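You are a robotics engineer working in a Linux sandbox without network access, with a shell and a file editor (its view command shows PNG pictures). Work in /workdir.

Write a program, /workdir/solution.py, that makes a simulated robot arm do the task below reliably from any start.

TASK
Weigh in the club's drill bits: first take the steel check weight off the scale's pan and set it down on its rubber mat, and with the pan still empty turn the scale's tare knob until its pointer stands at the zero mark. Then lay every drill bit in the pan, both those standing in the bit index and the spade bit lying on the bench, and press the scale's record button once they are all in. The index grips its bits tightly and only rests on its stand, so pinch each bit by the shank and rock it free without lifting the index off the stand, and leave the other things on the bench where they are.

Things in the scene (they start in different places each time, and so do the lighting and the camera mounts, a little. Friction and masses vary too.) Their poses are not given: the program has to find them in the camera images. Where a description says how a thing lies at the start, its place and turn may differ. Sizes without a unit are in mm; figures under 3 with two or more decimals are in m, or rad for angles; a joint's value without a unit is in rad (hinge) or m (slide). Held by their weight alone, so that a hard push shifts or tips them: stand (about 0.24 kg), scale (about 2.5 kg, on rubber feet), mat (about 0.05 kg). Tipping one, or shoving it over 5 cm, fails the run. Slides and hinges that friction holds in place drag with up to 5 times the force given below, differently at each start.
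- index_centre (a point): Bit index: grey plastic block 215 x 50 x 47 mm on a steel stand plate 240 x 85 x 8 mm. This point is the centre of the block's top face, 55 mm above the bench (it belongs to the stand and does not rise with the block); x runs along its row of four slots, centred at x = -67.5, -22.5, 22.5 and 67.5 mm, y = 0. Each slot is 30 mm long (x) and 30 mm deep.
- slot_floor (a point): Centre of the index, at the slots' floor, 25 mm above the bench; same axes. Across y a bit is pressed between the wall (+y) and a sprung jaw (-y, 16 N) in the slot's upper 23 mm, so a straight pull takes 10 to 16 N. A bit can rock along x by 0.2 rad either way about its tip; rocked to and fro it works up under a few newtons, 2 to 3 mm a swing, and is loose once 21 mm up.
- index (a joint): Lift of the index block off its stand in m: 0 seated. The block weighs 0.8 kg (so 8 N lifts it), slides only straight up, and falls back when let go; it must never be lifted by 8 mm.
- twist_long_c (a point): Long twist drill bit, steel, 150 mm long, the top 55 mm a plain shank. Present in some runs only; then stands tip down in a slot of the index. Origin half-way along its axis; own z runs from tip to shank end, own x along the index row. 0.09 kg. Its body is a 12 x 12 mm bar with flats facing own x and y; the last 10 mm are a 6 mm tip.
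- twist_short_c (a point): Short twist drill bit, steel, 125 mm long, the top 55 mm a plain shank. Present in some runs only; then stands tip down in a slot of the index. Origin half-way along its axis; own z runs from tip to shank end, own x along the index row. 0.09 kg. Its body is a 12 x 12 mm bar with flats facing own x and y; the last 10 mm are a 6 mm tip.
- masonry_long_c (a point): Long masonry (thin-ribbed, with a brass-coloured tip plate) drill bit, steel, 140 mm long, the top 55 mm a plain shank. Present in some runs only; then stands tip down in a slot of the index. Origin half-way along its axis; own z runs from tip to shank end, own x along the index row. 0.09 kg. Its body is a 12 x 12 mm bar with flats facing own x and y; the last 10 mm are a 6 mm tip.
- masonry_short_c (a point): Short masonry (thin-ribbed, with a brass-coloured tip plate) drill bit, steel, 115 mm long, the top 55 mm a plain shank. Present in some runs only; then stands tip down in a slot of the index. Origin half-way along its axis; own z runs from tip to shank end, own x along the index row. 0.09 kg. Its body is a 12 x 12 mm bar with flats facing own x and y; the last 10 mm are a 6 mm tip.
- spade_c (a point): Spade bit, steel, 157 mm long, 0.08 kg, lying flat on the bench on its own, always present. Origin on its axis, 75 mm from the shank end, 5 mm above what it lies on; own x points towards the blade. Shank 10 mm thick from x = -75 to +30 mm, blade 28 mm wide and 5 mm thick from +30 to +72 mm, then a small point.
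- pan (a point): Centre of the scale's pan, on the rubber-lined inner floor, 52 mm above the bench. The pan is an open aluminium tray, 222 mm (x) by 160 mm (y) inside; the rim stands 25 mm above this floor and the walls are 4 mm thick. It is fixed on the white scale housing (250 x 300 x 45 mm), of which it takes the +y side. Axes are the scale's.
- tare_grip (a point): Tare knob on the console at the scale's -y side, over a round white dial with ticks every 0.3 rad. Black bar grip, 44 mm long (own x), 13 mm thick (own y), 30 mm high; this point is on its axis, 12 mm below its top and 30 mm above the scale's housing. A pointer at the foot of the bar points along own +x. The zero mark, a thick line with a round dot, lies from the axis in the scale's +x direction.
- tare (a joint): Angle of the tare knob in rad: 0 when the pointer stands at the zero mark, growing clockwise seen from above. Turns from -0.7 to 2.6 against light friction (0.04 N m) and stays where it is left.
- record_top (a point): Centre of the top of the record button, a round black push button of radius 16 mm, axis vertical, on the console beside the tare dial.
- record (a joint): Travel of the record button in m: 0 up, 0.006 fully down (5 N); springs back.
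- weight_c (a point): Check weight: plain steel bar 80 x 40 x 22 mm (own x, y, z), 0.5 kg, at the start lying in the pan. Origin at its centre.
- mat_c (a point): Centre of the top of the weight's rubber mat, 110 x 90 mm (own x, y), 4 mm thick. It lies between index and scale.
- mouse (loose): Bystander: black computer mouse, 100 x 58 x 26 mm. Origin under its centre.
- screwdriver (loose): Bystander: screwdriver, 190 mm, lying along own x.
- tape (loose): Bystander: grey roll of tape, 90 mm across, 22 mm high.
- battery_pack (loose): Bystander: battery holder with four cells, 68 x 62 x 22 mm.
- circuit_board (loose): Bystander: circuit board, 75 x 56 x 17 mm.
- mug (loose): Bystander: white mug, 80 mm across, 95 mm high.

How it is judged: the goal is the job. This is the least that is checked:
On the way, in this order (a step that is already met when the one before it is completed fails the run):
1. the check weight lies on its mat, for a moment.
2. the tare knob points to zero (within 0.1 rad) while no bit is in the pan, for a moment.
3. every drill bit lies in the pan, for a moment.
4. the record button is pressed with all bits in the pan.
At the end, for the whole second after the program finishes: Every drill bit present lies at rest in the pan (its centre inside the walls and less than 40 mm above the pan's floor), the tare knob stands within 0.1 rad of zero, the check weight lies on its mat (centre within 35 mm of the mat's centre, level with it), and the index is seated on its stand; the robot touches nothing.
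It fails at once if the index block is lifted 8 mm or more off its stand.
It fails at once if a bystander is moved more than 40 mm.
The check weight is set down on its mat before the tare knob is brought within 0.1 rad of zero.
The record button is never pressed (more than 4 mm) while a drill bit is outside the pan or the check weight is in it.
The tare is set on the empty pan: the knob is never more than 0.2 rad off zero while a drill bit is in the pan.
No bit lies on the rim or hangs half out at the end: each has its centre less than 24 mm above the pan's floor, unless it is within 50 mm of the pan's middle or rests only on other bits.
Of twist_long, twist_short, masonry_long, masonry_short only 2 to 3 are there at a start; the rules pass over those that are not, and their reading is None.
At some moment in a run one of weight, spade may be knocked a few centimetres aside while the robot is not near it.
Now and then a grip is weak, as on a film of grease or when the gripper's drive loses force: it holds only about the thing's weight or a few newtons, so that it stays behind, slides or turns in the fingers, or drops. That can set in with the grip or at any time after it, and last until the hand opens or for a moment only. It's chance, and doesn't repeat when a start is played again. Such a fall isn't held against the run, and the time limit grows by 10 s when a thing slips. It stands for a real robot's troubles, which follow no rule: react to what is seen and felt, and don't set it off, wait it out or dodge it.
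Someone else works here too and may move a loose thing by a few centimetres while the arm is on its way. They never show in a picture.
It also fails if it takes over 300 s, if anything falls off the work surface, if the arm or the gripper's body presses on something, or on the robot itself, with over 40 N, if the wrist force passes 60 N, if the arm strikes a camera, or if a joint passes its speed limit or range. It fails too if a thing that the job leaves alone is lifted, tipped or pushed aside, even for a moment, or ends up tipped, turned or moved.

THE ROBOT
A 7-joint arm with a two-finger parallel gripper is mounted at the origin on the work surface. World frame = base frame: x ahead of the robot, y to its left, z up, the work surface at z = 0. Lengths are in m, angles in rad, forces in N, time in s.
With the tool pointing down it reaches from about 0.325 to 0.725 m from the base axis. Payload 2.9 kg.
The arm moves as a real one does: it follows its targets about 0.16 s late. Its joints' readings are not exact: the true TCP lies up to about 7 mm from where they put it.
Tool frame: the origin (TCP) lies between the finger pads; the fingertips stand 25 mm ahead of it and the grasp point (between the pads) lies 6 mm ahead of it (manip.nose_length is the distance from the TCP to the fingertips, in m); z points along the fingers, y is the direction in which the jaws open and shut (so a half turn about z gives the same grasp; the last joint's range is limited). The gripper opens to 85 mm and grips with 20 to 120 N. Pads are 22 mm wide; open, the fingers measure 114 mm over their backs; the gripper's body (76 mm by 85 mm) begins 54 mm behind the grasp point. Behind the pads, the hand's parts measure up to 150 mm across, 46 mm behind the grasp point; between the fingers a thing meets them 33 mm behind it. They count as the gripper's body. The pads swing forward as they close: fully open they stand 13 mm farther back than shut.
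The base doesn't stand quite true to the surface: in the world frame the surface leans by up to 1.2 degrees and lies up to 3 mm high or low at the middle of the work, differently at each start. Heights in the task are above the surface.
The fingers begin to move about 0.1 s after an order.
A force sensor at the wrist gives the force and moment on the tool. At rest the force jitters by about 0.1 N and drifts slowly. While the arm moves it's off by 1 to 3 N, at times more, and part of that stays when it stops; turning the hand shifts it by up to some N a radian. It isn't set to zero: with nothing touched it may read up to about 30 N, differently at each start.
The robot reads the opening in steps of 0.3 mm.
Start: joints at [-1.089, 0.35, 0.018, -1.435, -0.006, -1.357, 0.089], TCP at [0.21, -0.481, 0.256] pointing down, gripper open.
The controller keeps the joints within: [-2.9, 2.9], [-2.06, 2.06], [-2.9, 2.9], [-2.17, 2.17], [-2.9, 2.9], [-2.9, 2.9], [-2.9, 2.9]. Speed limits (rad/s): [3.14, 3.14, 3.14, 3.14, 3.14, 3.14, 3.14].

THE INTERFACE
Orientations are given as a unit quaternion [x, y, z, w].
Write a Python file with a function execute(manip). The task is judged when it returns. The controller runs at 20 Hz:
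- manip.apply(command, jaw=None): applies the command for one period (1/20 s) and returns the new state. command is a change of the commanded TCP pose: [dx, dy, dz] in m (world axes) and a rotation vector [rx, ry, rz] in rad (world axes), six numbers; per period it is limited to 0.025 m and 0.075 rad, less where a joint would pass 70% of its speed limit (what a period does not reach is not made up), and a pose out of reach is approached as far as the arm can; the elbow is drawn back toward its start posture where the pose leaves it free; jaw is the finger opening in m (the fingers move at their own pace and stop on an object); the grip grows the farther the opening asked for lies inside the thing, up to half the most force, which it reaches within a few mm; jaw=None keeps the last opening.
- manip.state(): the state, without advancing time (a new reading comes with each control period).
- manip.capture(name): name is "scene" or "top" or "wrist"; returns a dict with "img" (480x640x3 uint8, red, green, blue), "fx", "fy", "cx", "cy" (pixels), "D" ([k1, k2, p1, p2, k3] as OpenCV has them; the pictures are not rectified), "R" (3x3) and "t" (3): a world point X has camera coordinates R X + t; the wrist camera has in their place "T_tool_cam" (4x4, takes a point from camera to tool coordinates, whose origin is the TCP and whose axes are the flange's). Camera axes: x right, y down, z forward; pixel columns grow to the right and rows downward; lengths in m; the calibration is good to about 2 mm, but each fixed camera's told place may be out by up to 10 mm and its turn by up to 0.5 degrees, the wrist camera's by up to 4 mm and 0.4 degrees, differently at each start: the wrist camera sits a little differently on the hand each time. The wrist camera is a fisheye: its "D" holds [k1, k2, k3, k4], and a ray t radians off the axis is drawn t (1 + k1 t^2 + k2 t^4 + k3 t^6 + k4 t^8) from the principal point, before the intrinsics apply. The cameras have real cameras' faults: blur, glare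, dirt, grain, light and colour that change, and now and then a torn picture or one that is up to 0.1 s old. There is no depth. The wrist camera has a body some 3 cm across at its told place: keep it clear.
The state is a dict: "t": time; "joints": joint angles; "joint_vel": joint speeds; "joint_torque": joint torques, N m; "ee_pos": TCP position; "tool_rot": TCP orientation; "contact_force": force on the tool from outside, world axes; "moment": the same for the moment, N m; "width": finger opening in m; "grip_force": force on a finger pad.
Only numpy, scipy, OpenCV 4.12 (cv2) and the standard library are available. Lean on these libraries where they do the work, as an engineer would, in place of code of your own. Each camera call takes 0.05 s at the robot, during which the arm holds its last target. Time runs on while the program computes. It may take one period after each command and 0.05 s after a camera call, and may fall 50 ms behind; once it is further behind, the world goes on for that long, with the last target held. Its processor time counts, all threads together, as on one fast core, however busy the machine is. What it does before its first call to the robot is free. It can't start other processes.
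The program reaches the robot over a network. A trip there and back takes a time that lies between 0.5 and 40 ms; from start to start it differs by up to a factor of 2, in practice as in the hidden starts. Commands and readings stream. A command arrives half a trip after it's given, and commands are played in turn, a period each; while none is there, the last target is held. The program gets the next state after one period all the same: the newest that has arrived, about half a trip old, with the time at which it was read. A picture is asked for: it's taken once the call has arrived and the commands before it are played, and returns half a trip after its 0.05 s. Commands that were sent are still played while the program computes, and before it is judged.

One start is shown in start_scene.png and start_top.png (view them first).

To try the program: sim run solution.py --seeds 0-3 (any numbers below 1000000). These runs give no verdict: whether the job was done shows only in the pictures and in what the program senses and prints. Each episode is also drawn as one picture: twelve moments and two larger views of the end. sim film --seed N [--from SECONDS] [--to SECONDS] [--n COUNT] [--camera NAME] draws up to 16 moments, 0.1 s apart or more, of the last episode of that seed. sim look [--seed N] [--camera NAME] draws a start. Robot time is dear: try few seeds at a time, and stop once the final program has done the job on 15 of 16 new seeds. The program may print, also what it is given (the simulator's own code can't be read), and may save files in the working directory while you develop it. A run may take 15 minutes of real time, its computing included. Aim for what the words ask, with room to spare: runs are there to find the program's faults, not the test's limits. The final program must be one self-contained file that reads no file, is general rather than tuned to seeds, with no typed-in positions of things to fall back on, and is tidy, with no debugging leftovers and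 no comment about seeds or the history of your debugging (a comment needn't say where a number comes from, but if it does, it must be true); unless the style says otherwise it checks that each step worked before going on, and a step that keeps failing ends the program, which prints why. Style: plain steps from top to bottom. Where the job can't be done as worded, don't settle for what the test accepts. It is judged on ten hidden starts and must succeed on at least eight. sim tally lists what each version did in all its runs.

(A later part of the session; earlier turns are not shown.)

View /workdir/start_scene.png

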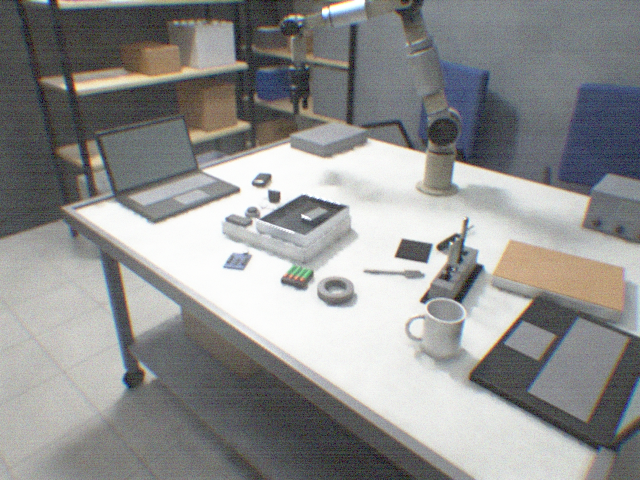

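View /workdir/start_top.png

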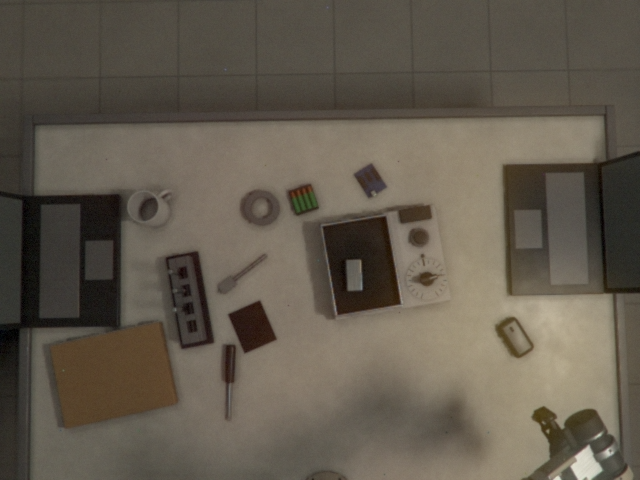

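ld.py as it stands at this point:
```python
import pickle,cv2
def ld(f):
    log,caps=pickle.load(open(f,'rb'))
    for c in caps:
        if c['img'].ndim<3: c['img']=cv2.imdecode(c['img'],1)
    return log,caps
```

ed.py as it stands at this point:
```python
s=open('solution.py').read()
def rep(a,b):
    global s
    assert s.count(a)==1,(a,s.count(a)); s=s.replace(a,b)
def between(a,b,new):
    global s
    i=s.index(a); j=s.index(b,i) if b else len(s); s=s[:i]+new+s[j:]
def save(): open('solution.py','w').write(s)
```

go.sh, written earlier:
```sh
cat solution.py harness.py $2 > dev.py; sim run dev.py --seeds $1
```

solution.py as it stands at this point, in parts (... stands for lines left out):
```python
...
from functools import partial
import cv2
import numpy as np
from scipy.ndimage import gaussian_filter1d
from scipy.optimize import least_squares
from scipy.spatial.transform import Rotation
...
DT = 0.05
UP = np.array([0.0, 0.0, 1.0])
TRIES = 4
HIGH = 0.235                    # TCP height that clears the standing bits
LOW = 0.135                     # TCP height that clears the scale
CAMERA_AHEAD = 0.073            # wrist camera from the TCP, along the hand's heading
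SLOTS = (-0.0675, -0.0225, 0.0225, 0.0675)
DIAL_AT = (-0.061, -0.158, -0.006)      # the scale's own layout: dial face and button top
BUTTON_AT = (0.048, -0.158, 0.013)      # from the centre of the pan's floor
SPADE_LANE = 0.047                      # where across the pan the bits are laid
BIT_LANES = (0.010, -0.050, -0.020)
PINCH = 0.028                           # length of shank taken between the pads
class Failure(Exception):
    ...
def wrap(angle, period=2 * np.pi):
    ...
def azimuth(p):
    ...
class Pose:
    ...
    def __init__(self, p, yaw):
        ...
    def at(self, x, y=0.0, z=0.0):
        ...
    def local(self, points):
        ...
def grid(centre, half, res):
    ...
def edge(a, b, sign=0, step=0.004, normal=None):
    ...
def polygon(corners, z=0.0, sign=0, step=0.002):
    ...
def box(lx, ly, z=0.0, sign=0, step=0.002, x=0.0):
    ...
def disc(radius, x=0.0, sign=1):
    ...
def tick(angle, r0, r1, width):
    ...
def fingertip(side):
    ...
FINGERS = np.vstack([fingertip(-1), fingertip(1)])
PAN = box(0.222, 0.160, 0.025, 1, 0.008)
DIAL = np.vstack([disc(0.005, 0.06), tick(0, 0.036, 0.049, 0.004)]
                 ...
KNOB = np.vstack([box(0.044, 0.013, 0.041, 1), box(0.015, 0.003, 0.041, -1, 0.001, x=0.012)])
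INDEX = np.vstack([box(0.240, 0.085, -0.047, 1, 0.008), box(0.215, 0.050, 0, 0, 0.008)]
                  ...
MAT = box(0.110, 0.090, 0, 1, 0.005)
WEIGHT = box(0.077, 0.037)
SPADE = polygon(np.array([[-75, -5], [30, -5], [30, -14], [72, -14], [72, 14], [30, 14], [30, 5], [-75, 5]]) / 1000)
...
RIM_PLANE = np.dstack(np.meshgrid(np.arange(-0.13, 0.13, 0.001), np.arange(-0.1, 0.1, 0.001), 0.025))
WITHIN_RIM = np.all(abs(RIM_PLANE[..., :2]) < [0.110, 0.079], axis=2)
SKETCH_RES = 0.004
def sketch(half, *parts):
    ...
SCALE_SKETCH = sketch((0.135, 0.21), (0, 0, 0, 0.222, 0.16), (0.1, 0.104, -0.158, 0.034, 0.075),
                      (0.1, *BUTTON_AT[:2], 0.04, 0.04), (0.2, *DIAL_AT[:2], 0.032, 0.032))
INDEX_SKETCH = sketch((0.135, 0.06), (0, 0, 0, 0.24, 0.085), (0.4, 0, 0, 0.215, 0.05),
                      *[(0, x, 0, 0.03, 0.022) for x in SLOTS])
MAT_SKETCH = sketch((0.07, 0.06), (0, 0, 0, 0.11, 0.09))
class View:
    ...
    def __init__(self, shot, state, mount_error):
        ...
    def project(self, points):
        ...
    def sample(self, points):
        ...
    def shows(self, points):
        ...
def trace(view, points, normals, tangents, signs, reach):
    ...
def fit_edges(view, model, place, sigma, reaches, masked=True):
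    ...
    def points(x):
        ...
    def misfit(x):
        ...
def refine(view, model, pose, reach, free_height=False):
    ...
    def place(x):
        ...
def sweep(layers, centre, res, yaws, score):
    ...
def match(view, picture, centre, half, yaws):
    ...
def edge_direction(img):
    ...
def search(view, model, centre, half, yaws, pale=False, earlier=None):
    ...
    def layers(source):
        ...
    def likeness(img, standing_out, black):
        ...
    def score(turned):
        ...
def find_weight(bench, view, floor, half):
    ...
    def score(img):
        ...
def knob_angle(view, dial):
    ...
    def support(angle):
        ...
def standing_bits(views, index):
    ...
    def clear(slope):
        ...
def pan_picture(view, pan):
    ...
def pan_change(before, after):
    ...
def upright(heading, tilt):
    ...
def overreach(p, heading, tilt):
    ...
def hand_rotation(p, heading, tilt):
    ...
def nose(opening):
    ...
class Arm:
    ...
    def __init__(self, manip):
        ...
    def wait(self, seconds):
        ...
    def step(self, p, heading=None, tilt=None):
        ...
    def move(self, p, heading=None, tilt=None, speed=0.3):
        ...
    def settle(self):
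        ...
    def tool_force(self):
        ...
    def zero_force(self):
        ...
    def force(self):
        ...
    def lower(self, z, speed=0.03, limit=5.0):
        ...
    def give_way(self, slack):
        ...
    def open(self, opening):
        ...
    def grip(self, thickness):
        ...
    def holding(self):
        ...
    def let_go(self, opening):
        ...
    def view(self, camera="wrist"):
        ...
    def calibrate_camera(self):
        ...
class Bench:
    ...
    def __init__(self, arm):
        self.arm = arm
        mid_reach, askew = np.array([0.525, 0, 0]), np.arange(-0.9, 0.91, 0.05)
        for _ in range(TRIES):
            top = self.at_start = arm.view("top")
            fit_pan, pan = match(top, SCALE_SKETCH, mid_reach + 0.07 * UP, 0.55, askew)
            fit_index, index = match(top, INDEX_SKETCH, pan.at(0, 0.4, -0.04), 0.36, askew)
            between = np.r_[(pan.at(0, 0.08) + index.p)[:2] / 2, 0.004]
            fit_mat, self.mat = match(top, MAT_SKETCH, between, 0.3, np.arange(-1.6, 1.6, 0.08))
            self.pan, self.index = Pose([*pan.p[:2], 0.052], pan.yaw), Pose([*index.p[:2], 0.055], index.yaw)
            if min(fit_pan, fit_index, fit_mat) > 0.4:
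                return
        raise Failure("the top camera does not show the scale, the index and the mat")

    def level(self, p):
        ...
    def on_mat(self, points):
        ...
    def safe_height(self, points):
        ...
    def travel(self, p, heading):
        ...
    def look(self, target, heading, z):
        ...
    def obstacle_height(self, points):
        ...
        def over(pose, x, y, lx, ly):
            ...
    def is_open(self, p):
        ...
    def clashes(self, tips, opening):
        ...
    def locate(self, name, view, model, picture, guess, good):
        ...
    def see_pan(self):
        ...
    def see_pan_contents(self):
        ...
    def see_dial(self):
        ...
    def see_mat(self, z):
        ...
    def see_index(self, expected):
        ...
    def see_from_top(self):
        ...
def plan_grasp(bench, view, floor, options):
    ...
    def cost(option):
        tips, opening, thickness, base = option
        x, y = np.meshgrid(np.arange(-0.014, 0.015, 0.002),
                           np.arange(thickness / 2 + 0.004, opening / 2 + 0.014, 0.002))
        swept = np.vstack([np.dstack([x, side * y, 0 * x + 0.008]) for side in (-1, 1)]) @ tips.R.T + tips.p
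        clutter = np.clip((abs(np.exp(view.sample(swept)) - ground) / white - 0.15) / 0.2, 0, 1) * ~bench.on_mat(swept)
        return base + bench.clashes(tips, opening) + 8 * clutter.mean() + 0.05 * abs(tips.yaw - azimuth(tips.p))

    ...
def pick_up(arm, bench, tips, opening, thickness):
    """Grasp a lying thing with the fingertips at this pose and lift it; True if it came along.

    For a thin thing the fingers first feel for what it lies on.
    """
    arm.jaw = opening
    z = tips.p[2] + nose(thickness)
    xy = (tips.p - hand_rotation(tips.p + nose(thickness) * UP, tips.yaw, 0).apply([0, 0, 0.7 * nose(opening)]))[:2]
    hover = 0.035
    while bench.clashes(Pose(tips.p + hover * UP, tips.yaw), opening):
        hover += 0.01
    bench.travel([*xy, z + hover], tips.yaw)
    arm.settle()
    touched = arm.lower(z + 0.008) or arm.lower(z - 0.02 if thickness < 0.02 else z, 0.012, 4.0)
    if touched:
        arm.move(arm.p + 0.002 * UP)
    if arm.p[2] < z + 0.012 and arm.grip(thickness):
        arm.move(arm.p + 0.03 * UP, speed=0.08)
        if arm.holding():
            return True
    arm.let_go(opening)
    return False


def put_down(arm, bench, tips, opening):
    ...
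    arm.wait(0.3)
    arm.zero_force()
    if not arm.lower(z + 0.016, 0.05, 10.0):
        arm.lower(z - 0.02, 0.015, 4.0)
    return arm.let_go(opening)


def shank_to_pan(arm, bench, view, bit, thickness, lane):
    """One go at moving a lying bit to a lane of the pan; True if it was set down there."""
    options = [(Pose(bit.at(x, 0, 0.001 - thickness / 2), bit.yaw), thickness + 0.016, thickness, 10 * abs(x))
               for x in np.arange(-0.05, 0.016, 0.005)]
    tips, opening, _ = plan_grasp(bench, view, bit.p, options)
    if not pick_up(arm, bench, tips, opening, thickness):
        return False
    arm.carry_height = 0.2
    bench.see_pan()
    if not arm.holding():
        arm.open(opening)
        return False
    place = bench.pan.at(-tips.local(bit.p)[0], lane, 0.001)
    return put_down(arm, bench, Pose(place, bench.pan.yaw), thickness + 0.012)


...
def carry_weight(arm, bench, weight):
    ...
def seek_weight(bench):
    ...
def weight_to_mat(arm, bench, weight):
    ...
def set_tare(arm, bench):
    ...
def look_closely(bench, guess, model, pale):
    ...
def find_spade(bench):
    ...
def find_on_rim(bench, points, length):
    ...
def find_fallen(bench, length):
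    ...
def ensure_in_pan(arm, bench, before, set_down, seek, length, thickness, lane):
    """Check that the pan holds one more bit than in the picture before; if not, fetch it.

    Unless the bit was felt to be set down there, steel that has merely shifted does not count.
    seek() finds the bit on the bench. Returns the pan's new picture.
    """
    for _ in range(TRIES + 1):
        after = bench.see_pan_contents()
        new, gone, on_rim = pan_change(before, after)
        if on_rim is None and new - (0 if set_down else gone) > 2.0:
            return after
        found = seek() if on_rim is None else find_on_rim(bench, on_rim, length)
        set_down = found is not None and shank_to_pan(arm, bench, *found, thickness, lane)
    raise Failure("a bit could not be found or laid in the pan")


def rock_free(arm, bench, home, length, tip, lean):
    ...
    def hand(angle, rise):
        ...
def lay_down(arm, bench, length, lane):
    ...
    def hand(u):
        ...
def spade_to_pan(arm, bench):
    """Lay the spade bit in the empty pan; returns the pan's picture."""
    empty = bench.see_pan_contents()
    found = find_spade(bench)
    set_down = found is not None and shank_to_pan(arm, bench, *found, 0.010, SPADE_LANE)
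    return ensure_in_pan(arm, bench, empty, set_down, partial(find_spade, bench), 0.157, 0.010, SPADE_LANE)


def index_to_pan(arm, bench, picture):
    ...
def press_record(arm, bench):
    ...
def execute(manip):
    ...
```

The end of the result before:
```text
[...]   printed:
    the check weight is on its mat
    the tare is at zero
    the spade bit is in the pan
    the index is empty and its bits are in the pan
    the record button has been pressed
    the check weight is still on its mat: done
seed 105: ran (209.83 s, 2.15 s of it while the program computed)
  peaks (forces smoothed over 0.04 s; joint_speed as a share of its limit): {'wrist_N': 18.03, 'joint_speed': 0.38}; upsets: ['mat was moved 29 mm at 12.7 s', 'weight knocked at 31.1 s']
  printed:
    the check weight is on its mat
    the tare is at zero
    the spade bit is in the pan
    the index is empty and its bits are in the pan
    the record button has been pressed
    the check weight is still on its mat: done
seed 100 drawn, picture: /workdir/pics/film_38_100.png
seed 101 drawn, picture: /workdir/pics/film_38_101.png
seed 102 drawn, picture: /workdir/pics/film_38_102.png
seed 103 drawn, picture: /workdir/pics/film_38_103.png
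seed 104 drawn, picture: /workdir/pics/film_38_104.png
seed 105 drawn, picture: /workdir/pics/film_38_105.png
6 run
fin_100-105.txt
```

```bash
cd /workdir && sim tally --help 2>&1 | head -20; sim --help 2>&1 | head -40; sim tally | head; ls pics | tail -20
```

```text
usage: sim tally [-h] [program]

positional arguments:
  program

options:
  -h, --help  show this help message and exit
usage: sim [-h] {run,look,film,tally} ...

positional arguments:
  {run,look,film,tally}

options:
  -h, --help            show this help message and exit
versions 1-5: 10 runs
version 6, dev.py: 2 runs, on seeds 10-11; peak wrist force 51 N, highest fall 2 mm, largest shift of a thing to be left alone 0 mm
version 7, dev.py: 3 runs, on seeds 10-12; peak wrist force 60 N, highest fall 0 mm, largest shift of a thing to be left alone 0 mm
version 8, dev.py: 3 runs, on seeds 12-14; peak wrist force 23 N, highest fall 1 mm, largest shift of a thing to be left alone 12 mm
version 9, dev.py: 1 runs, on seeds 15; peak wrist force 10 N, highest fall 0 mm, largest shift of a thing to be left alone 0 mm
version 10, dev.py: 1 runs, on seeds 16; peak wrist force 9 N, highest fall 0 mm, largest shift of a thing to be left alone 0 mm
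version 11, dev.py: 1 runs, on seeds 15; peak wrist force 10 N, highest fall 84 mm, largest shift of a thing to be left alone 2 mm
version 12, dev.py: 1 runs, on seeds 16; peak wrist force 57 N, highest fall 117 mm, largest shift of a thing to be left alone 10 mm
version 13, dev.py: 4 runs, on seeds 20-23; peak wrist force 19 N, highest fall 0 mm, largest shift of a thing to be left alone 20 mm
version 14, dev.py: 4 runs, on seeds 0-3; peak wrist force 18 N, highest fall 1 mm, largest shift of a thing to be left alone 0 mm
look_7.png
look_8.png
look_9.png
part_0_102.png
top_10.png
top_11.png
top_12.png
top_13.png
top_14.png
top_15.png
top_16.png
top_17.png
top_2.png
top_3.png
top_4.png
top_5.png
top_6.png
top_7.png
top_8.png
top_9.png
```

```bash
cd /workdir && sim tally solution.py; sim film --help; sim look --help; ls -t pics | head -20; cat ends.py
```

View /workdir/pics/film_38_100.png

```text
versions 1-5: 10 runs
version 6, dev.py: 2 runs, on seeds 10-11; peak wrist force 51 N, highest fall 2 mm, largest shift of a thing to be left alone 0 mm
version 7, dev.py: 3 runs, on seeds 10-12; peak wrist force 60 N, highest fall 0 mm, largest shift of a thing to be left alone 0 mm
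version 8, dev.py: 3 runs, on seeds 12-14; peak wrist force 23 N, highest fall 1 mm, largest shift of a thing to be left alone 12 mm
version 9, dev.py: 1 runs, on seeds 15; peak wrist force 10 N, highest fall 0 mm, largest shift of a thing to be left alone 0 mm
version 10, dev.py: 1 runs, on seeds 16; peak wrist force 9 N, highest fall 0 mm, largest shift of a thing to be left alone 0 mm
version 11, dev.py: 1 runs, on seeds 15; peak wrist force 10 N, highest fall 84 mm, largest shift of a thing to be left alone 2 mm
version 12, dev.py: 1 runs, on seeds 16; peak wrist force 57 N, highest fall 117 mm, largest shift of a thing to be left alone 10 mm
version 13, dev.py: 4 runs, on seeds 20-23; peak wrist force 19 N, highest fall 0 mm, largest shift of a thing to be left alone 20 mm
version 14, dev.py: 4 runs, on seeds 0-3; peak wrist force 18 N, highest fall 1 mm, largest shift of a thing to be left alone 0 mm
version 15, dev.py: 2 runs, on seeds 4-5; peak wrist force 21 N, highest fall 72 mm, largest shift of a thing to be left alone 0 mm
version 16, solution.py as it stands: 6 runs, on seeds 100-105; peak wrist force 18 N, highest fall 10 mm, largest shift of a thing to be left alone 117 mm
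version 17, dev.py: 1 runs, on seeds 102; peak wrist force 15 N, highest fall 0 mm, largest shift of a thing to be left alone 9 mm
usage: sim film [-h] [--seed SEED] [--from START] [--to STOP] [--n N]
                [--camera CAMERA]

options:
  -h, --help       show this help message and exit
  --seed SEED
  --from START
  --to STOP
  --n N
  --camera CAMERA
usage: sim look [-h] [--seed SEED] [--camera CAMERA]

options:
  -h, --help       show this help message and exit
  --seed SEED
  --camera CAMERA
part_0_102.png
film_39_102.png
film_38_105.png
film_38_104.png
film_38_103.png
film_38_102.png
film_38_101.png
film_38_100.png
look_48.png
look_47.png
look_46.png
look_45.png
look_44.png
look_43.png
look_42.png
look_41.png
look_40.png
look_39.png
look_38.png
look_37.png
import sys,re,cv2,numpy as np
from ld import ld
rows=[]
for f in re.findall(r'd/r_\d+.pkl',open(sys.argv[1]).read()):
    _,c=ld(f);g=lambda i:cv2.cvtColor(c[i]['img'],cv2.COLOR_RGB2GRAY)[130:450,110:560].astype('f4')
    i0=[i for i,x in enumerate(c) if x['name']=='top'][0]
    a,b=g(i0),g(-1);a*=170/np.median(a);b*=170/np.median(b)
    rows.append(np.vstack([np.clip(np.dstack([b,b,a]),0,255).astype('u1'),c[-2]['img'][30:330,95:545,::-1]]))
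cv2.imwrite('m.png',np.hstack(rows))
```

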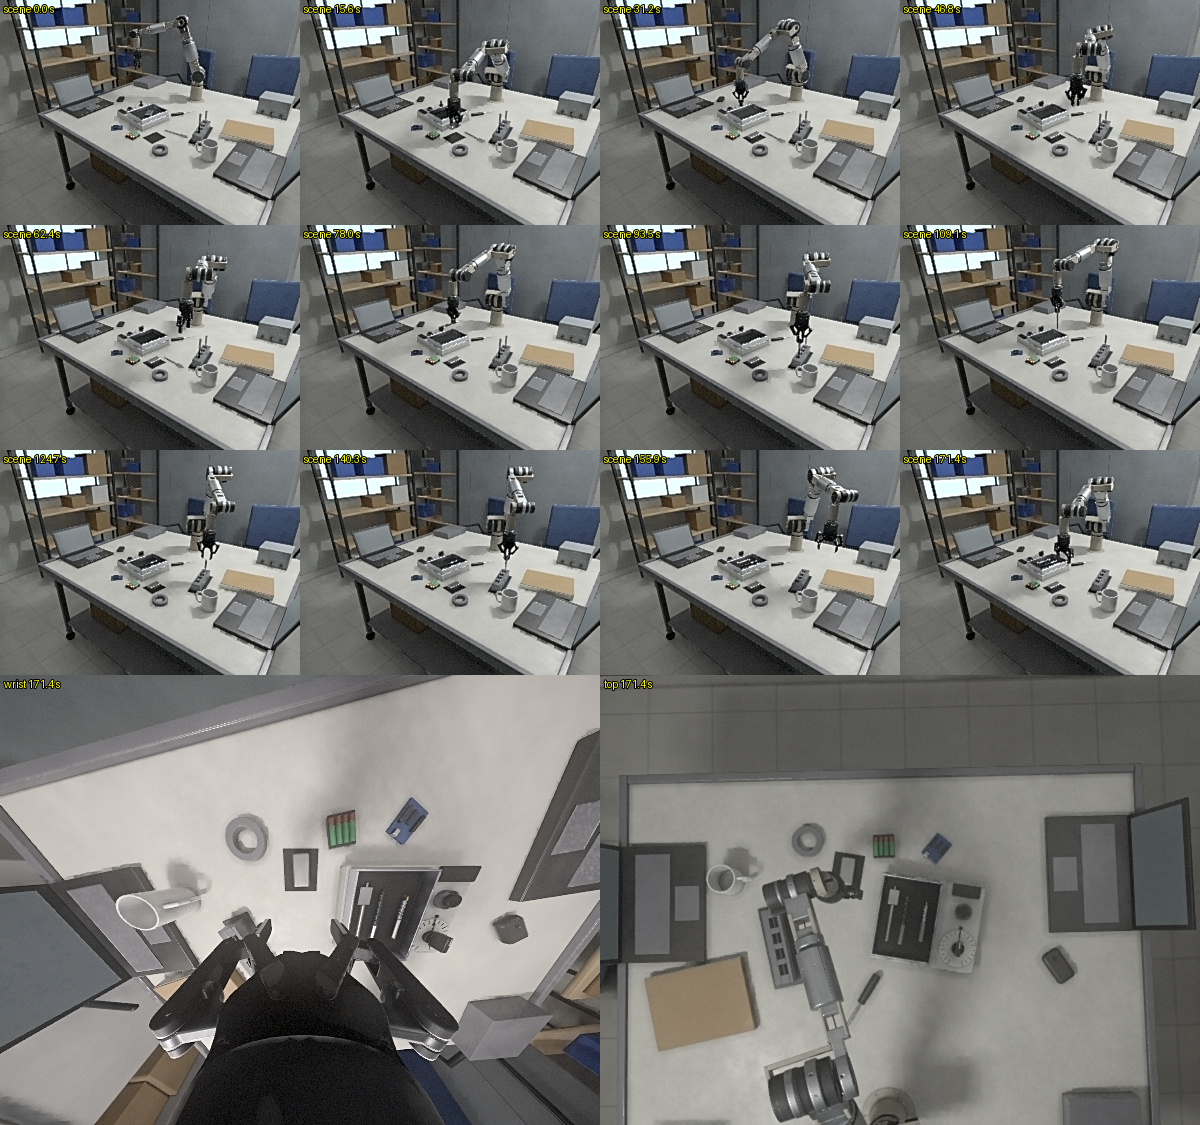

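```bash
cd /workdir && for s in 100 101 103 104 105; do sim film --seed $s --n 2 --camera top; done; python3 -c "
import cv2;print(cv2.imread('pics/part_0_100.png').shape)"; ls -t pics | head
```

```text
picture: /workdir/pics/part_1_100.png
picture: /workdir/pics/part_2_101.png
picture: /workdir/pics/part_3_103.png
picture: /workdir/pics/part_4_104.png
picture: /workdir/pics/part_5_105.png
part_5_105.png
part_4_104.png
part_3_103.png
part_2_101.png
part_1_100.png
part_0_102.png
film_39_102.png
film_38_105.png
film_38_104.png
film_38_103.png
[ WARN:0@0.012] global loadsave.cpp:275 findDecoder imread_('pics/part_0_100.png'): can't open/read file: check file path/integrity
Traceback (most recent call last):
  File "<string>", line 2, in <module>
    import cv2;print(cv2.imread('pics/part_0_100.png').shape)
                     ^^^^^^^^^^^^^^^^^^^^^^^^^^^^^^^^^^^^^^^
AttributeError: 'NoneType' object has no attribute 'shape'
```

```bash
cd /workdir && python3 -c "
import cv2,numpy as np
ims=[cv2.imread(f'pics/part_{i+1}_{s}.png') for i,s in enumerate([100,101,103,104,105])]
print(ims[0].shape)
cv2.imwrite('m.png',np.vstack(ims))"
```

View /workdir/m.png

```text
(450, 1200, 3)
```

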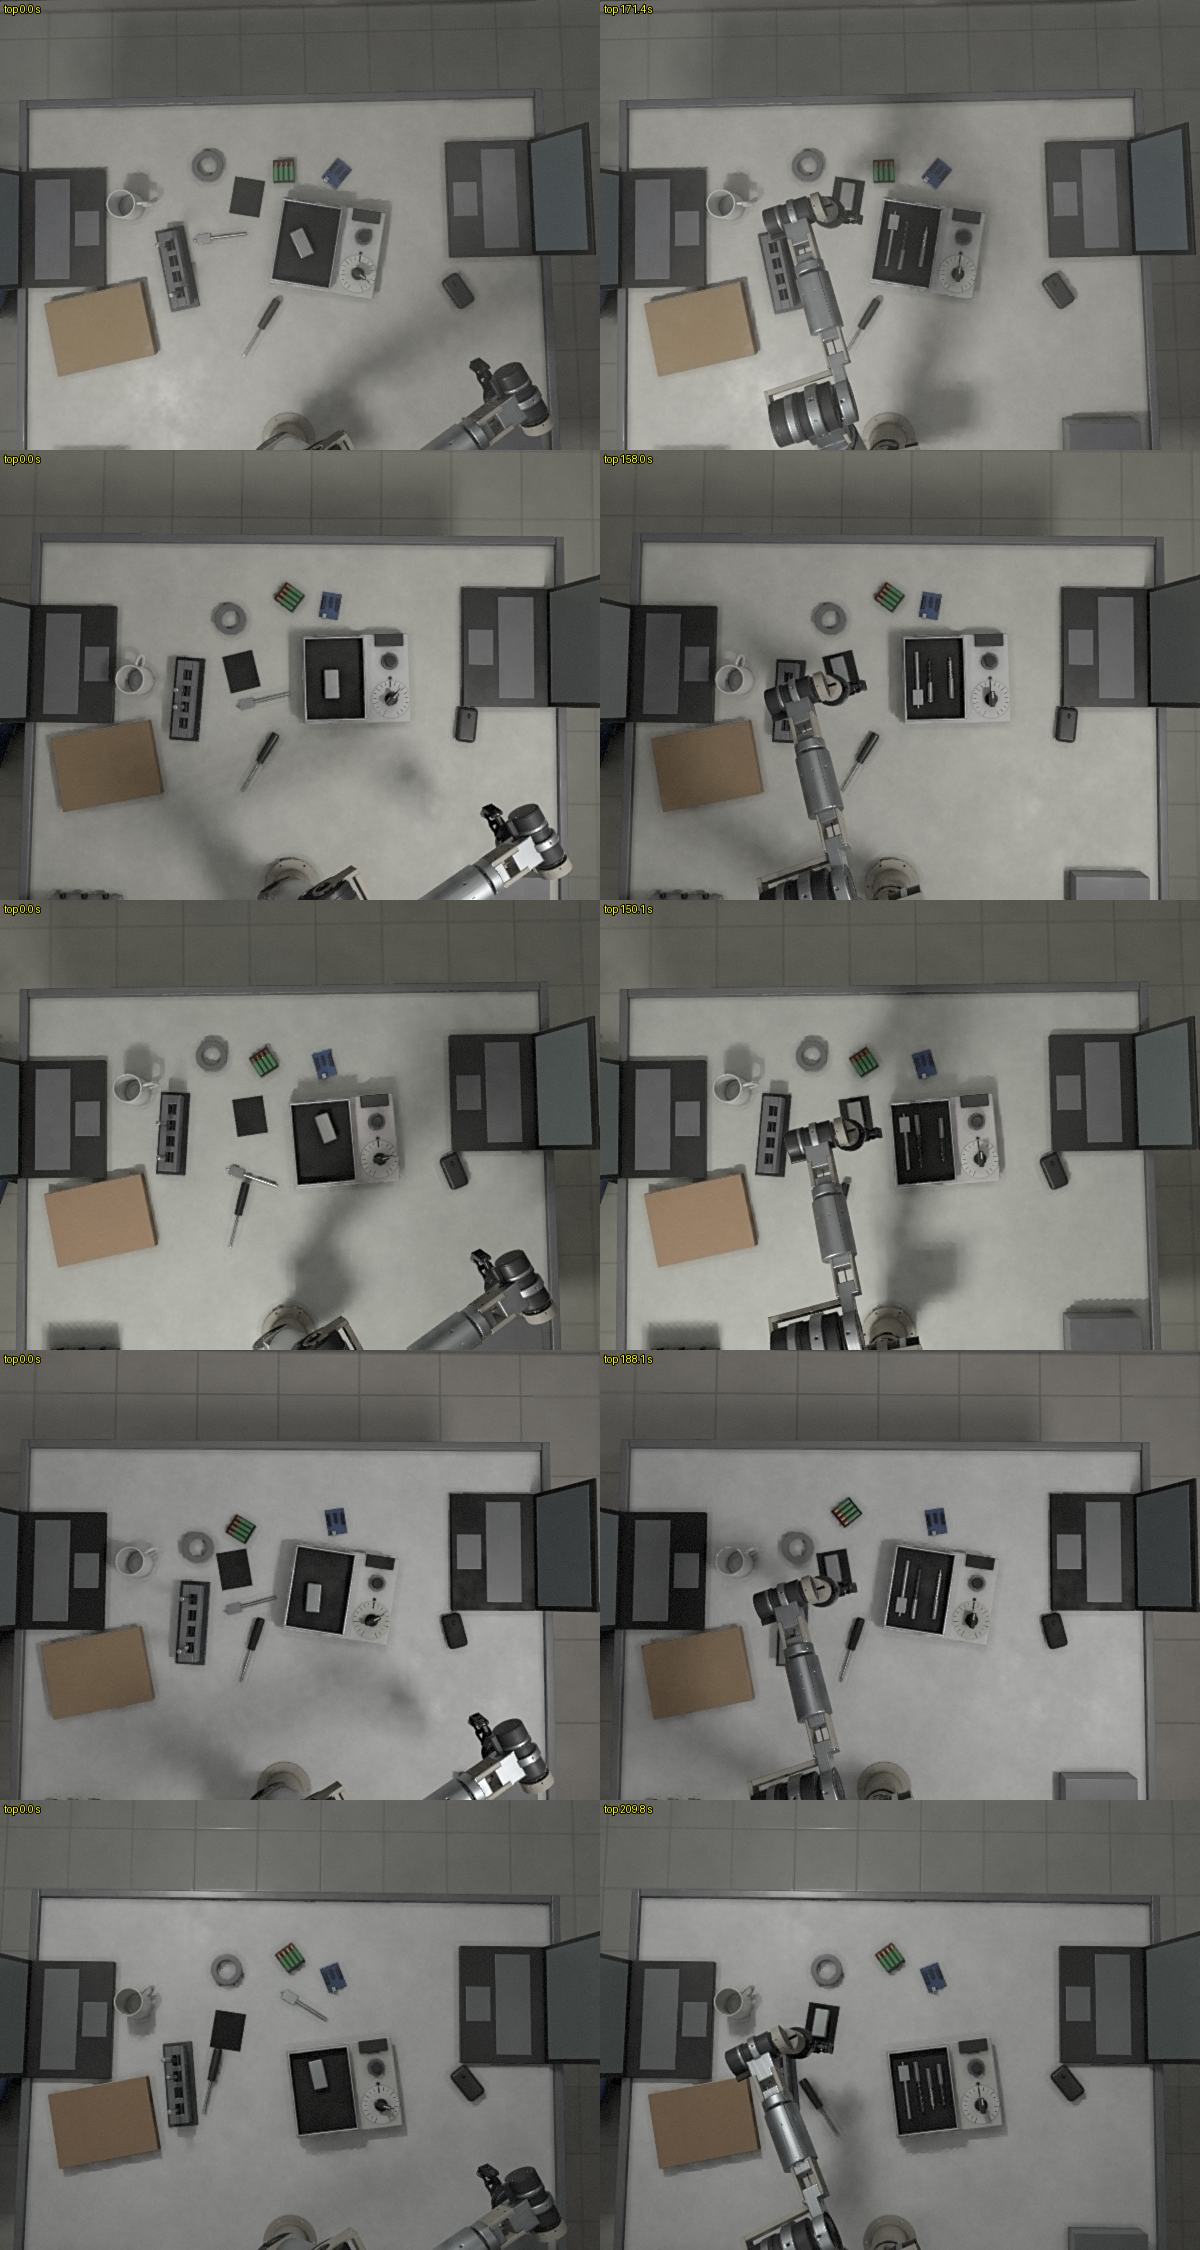

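```bash
cd /workdir && sim film --seed 104 --from 30.8 --to 32.3 --n 6 --camera top; sim film --seed 105 --from 30.9 --to 32.4 --n 6 --camera top; python3 -c "
import cv2,numpy as np
ims=[cv2.imread(f) for f in ['pics/part_6_104.png','pics/part_7_105.png']]
cv2.imwrite('m.png',np.vstack(ims))"
```

View /workdir/m.png

```text
picture: /workdir/pics/part_6_104.png
picture: /workdir/pics/part_7_105.png
```

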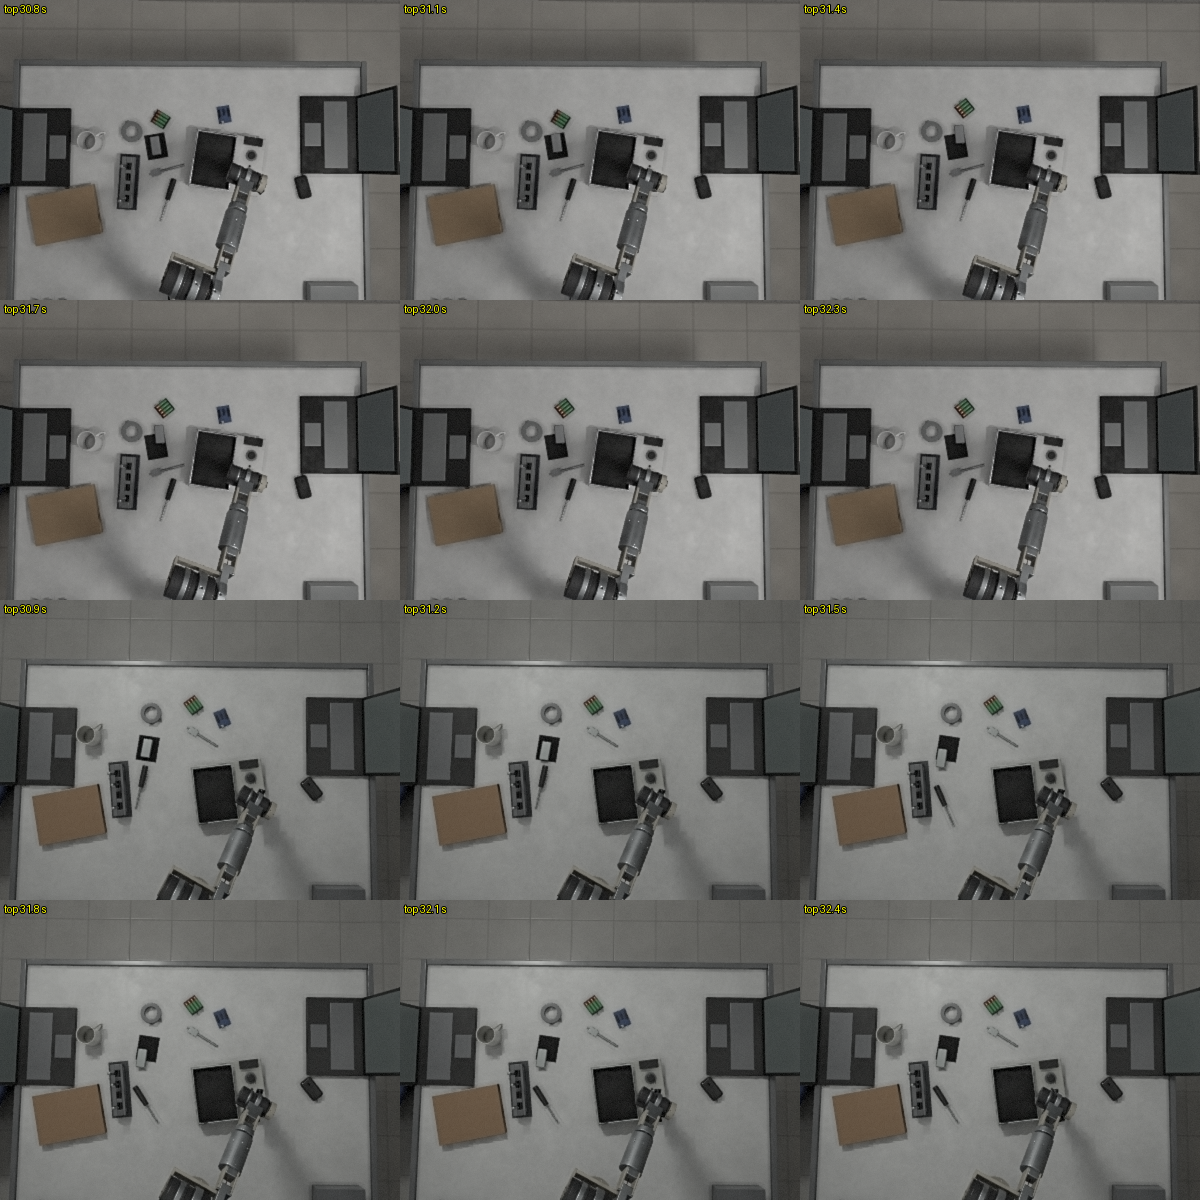

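```bash
cd /workdir && cat > t102.py <<'E'
from solution import *
from ld import ld
log,caps=ld('d/r_454015.pkl')
class M:
    def __init__(s): s.i=0
def mk(i,err=np.zeros(3)): return View(caps[i],caps[i]['state'],err)
v=mk(0);st=caps[0]['state'];p,R=st['ee_pos'],Rotation.from_quat(st['tool_rot']).as_matrix()
err,q=fit_edges(v,FINGERS,lambda x:(p-R@x,R),np.full(3,.01),(.008,.004,.002),masked=False)
v=mk(11,err);bit=Pose([0.7026,0.1943,0.0068],1.843)
g=grid(np.zeros(3),0.12,0.0005)@bit.R.T+bit.p
img=np.exp(v.sample(g))
ground=np.median(np.exp(v.sample(grid(bit.p,.075,.003))));white=np.exp(np.percentile(v.grey,90))
print(ground,white)
cl=np.clip((abs(img-ground)/white-.15)/.2,0,1)
cl2=np.clip((abs(img-ground)/white-.08)/.12,0,1)
cv2.imwrite('m.png',np.hstack([img-20,cl*255,cl2*255]))
E
python3 t102.py
```

View /workdir/m.png

```text
143.84683 155.0
[ WARN:0@0.456] global loadsave.cpp:1063 imwrite_ Unsupported depth image for selected encoder is fallbacked to CV_8U.
```

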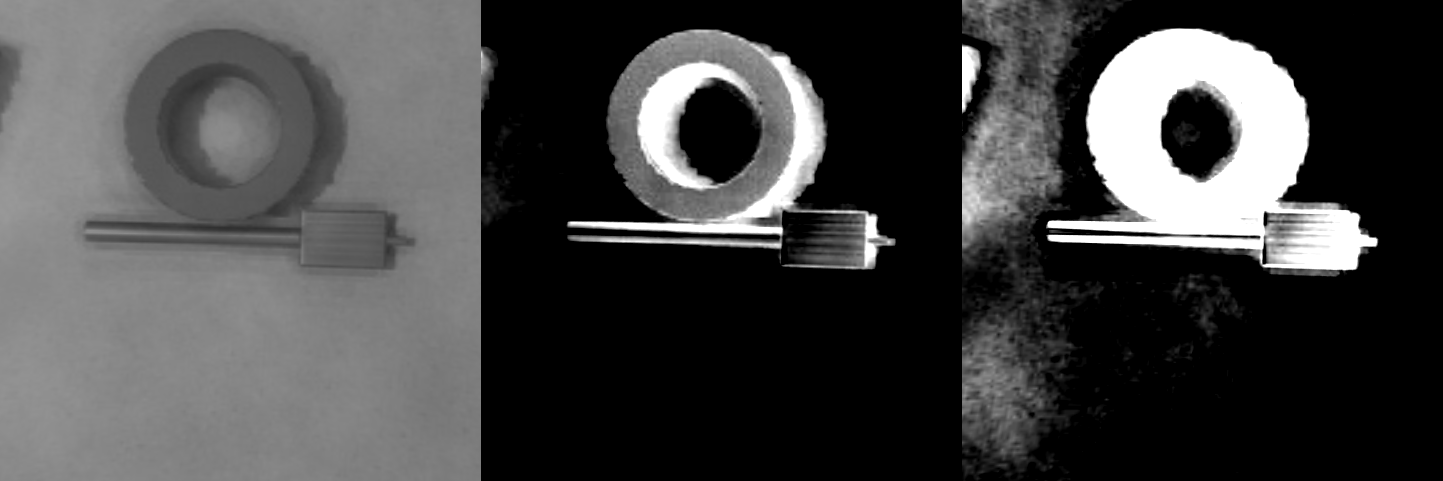

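```bash
cd /workdir && cat > e.py <<'E'
import ed; from ed import *
rep('''        self.arm = arm
        mid_reach''','''        self.arm = arm
        self.snags = []                 # grasp points at which a finger landed on something
        mid_reach''')
rep('''        clutter = np.clip((abs(np.exp(view.sample(swept)) - ground) / white - 0.15) / 0.2, 0, 1) * ~bench.on_mat(swept)
        return base + bench.clashes(tips, opening) + 8 * clutter.mean() + 0.05 * abs(tips.yaw - azimuth(tips.p))
''','''        clutter = np.clip((abs(np.exp(view.sample(swept)) - ground) / white - 0.12) / 0.15, 0, 1) * ~bench.on_mat(swept)
        blocked = bench.clashes(tips, opening) + 2 * sum(np.linalg.norm(tips.p - p) < 0.009 for p in bench.snags)
        return base + blocked + 8 * clutter.mean() + 0.05 * abs(tips.yaw - azimuth(tips.p))
''')
rep('''    if arm.p[2] < z + 0.012 and arm.grip(thickness):
''','''    if arm.p[2] > z + 0.012:
        bench.snags.append(tips.p)
    elif arm.grip(thickness):
''')
rep('''def shank_to_pan(arm, bench, view, bit, thickness, lane):''','''def shank_to_pan(arm, bench, view, bit, length, thickness, lane):''')
rep('''    options = [(Pose(bit.at(x, 0, 0.001 - thickness / 2), bit.yaw), thickness + 0.016, thickness, 10 * abs(x))
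               for x in np.arange(-0.05, 0.016, 0.005)]
''','''    options = [(Pose(bit.at(x, 0, 0.001 - thickness / 2), bit.yaw), thickness + gap, thickness, 10 * abs(x) + risk)
               for x in np.arange(0.015, 0.01 - length / 2, -0.005) for gap, risk in ((0.016, 0), (0.010, 0.5))]
''')
rep("shank_to_pan(arm, bench, *found, thickness, lane)","shank_to_pan(arm, bench, *found, length, thickness, lane)")
rep("shank_to_pan(arm, bench, *found, 0.010, SPADE_LANE)","shank_to_pan(arm, bench, *found, 0.157, 0.010, SPADE_LANE)")
ed.save()
E
python3 e.py; awk 'length>120' solution.py; sh go.sh 102 > l102.txt; cat l102.txt; sim tally | tail -1
```

```text
seed 102: ran (193.67 s, 2.38 s of it while the program computed)
  peaks (forces smoothed over 0.04 s; joint_speed as a share of its limit): {'wrist_N': 18.48, 'joint_speed': 0.5}; upsets: ['spade knocked at 11.6 s', 'mat was moved 26 mm at 12.9 s']
  printed:
       3.9 c2   find_weight (0.5612 -0.1235 0.0775 | 0.422)
       5.2 c3   find_weight (0.5630 -0.1208 0.0775 | 0.433)
      11.6 c3   pick_up (((0.5630 -0.1208 0.0605 | 0.433), 0.056, 0.04), True)
      20.9 c5   find_weight (0.3876 0.1769 0.0291 | 0.102)
      20.9 c5 the check weight is on its mat
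      35.1 c8 the tare is at zero
      38.9 c10   search [(0.89, (0.7064 0.1960 0.0068 | 1.860)), (0.77, (0.5559 -0.0852 0.0068 | 0.000)), (0.74, (0.5517 -0.0889 0.0068 | 3.060))]
      41.2 c11   search [(0.98, (0.7031 0.1930 0.0068 | 1.850)), (0.61, (0.7156 0.1507 0.0068 | 5.000)), (0.55, (0.7044 0.1873 0.0068 | 4.950))]
      41.2 c11   look_closely ((0.7064 0.1960 0.0068 | 1.860), (0.7026 0.1945 0.0068 | 1.843))
      48.6 c11   pick_up (((0.7201 0.1319 0.0028 | -1.299), 0.026000000000000002, 0.01), True)
      59.0 c13   pan_change ((np.float64(17.99), np.float64(0.0)), False)
      59.0 c13 the spade bit is in the pan
      64.3 c16   standing_bits ((0.5080 0.3483 0.0634 | 0.319), [(np.float64(0.153), np.float64(-0.03)), (np.float64(0.121), np.float64(-0.0)), (np.float64(0.117), np.float64(-0.0))])
      83.5 c16   rock_free True
      94.3 c18   pan_change ((np.float64(4.36), np.float64(0.0)), False)
      99.6 c21   standing_bits ((0.4989 0.3443 0.0633 | 0.309), [(np.float64(0.121), np.float64(-0.0)), (np.float64(0.112), np.float64(-0.0))])
     119.5 c21   rock_free True
     130.9 c23   pan_change ((np.float64(4.81), np.float64(0.0)), False)
     136.2 c26   standing_bits ((0.4999 0.3445 0.0628 | 0.314), [(np.float64(0.112), np.float64(-0.0))])
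     156.5 c26   rock_free True
     168.0 c28   pan_change ((np.float64(6.58), np.float64(0.0)), False)
     173.3 c31   standing_bits ((0.5018 0.3444 0.0624 | 0.315), [])
     173.3 c31 the index is empty and its bits are in the pan
     183.4 c33 the record button has been pressed
     186.9 c34   find_weight (0.3855 0.1762 0.0284 | 0.087)
     186.9 c34 the check weight is still on its mat: done
    d/r_454015.pkl
seed 102 drawn, picture: /workdir/pics/film_40_102.png
1 run
The program as it stands hasn't run.
```

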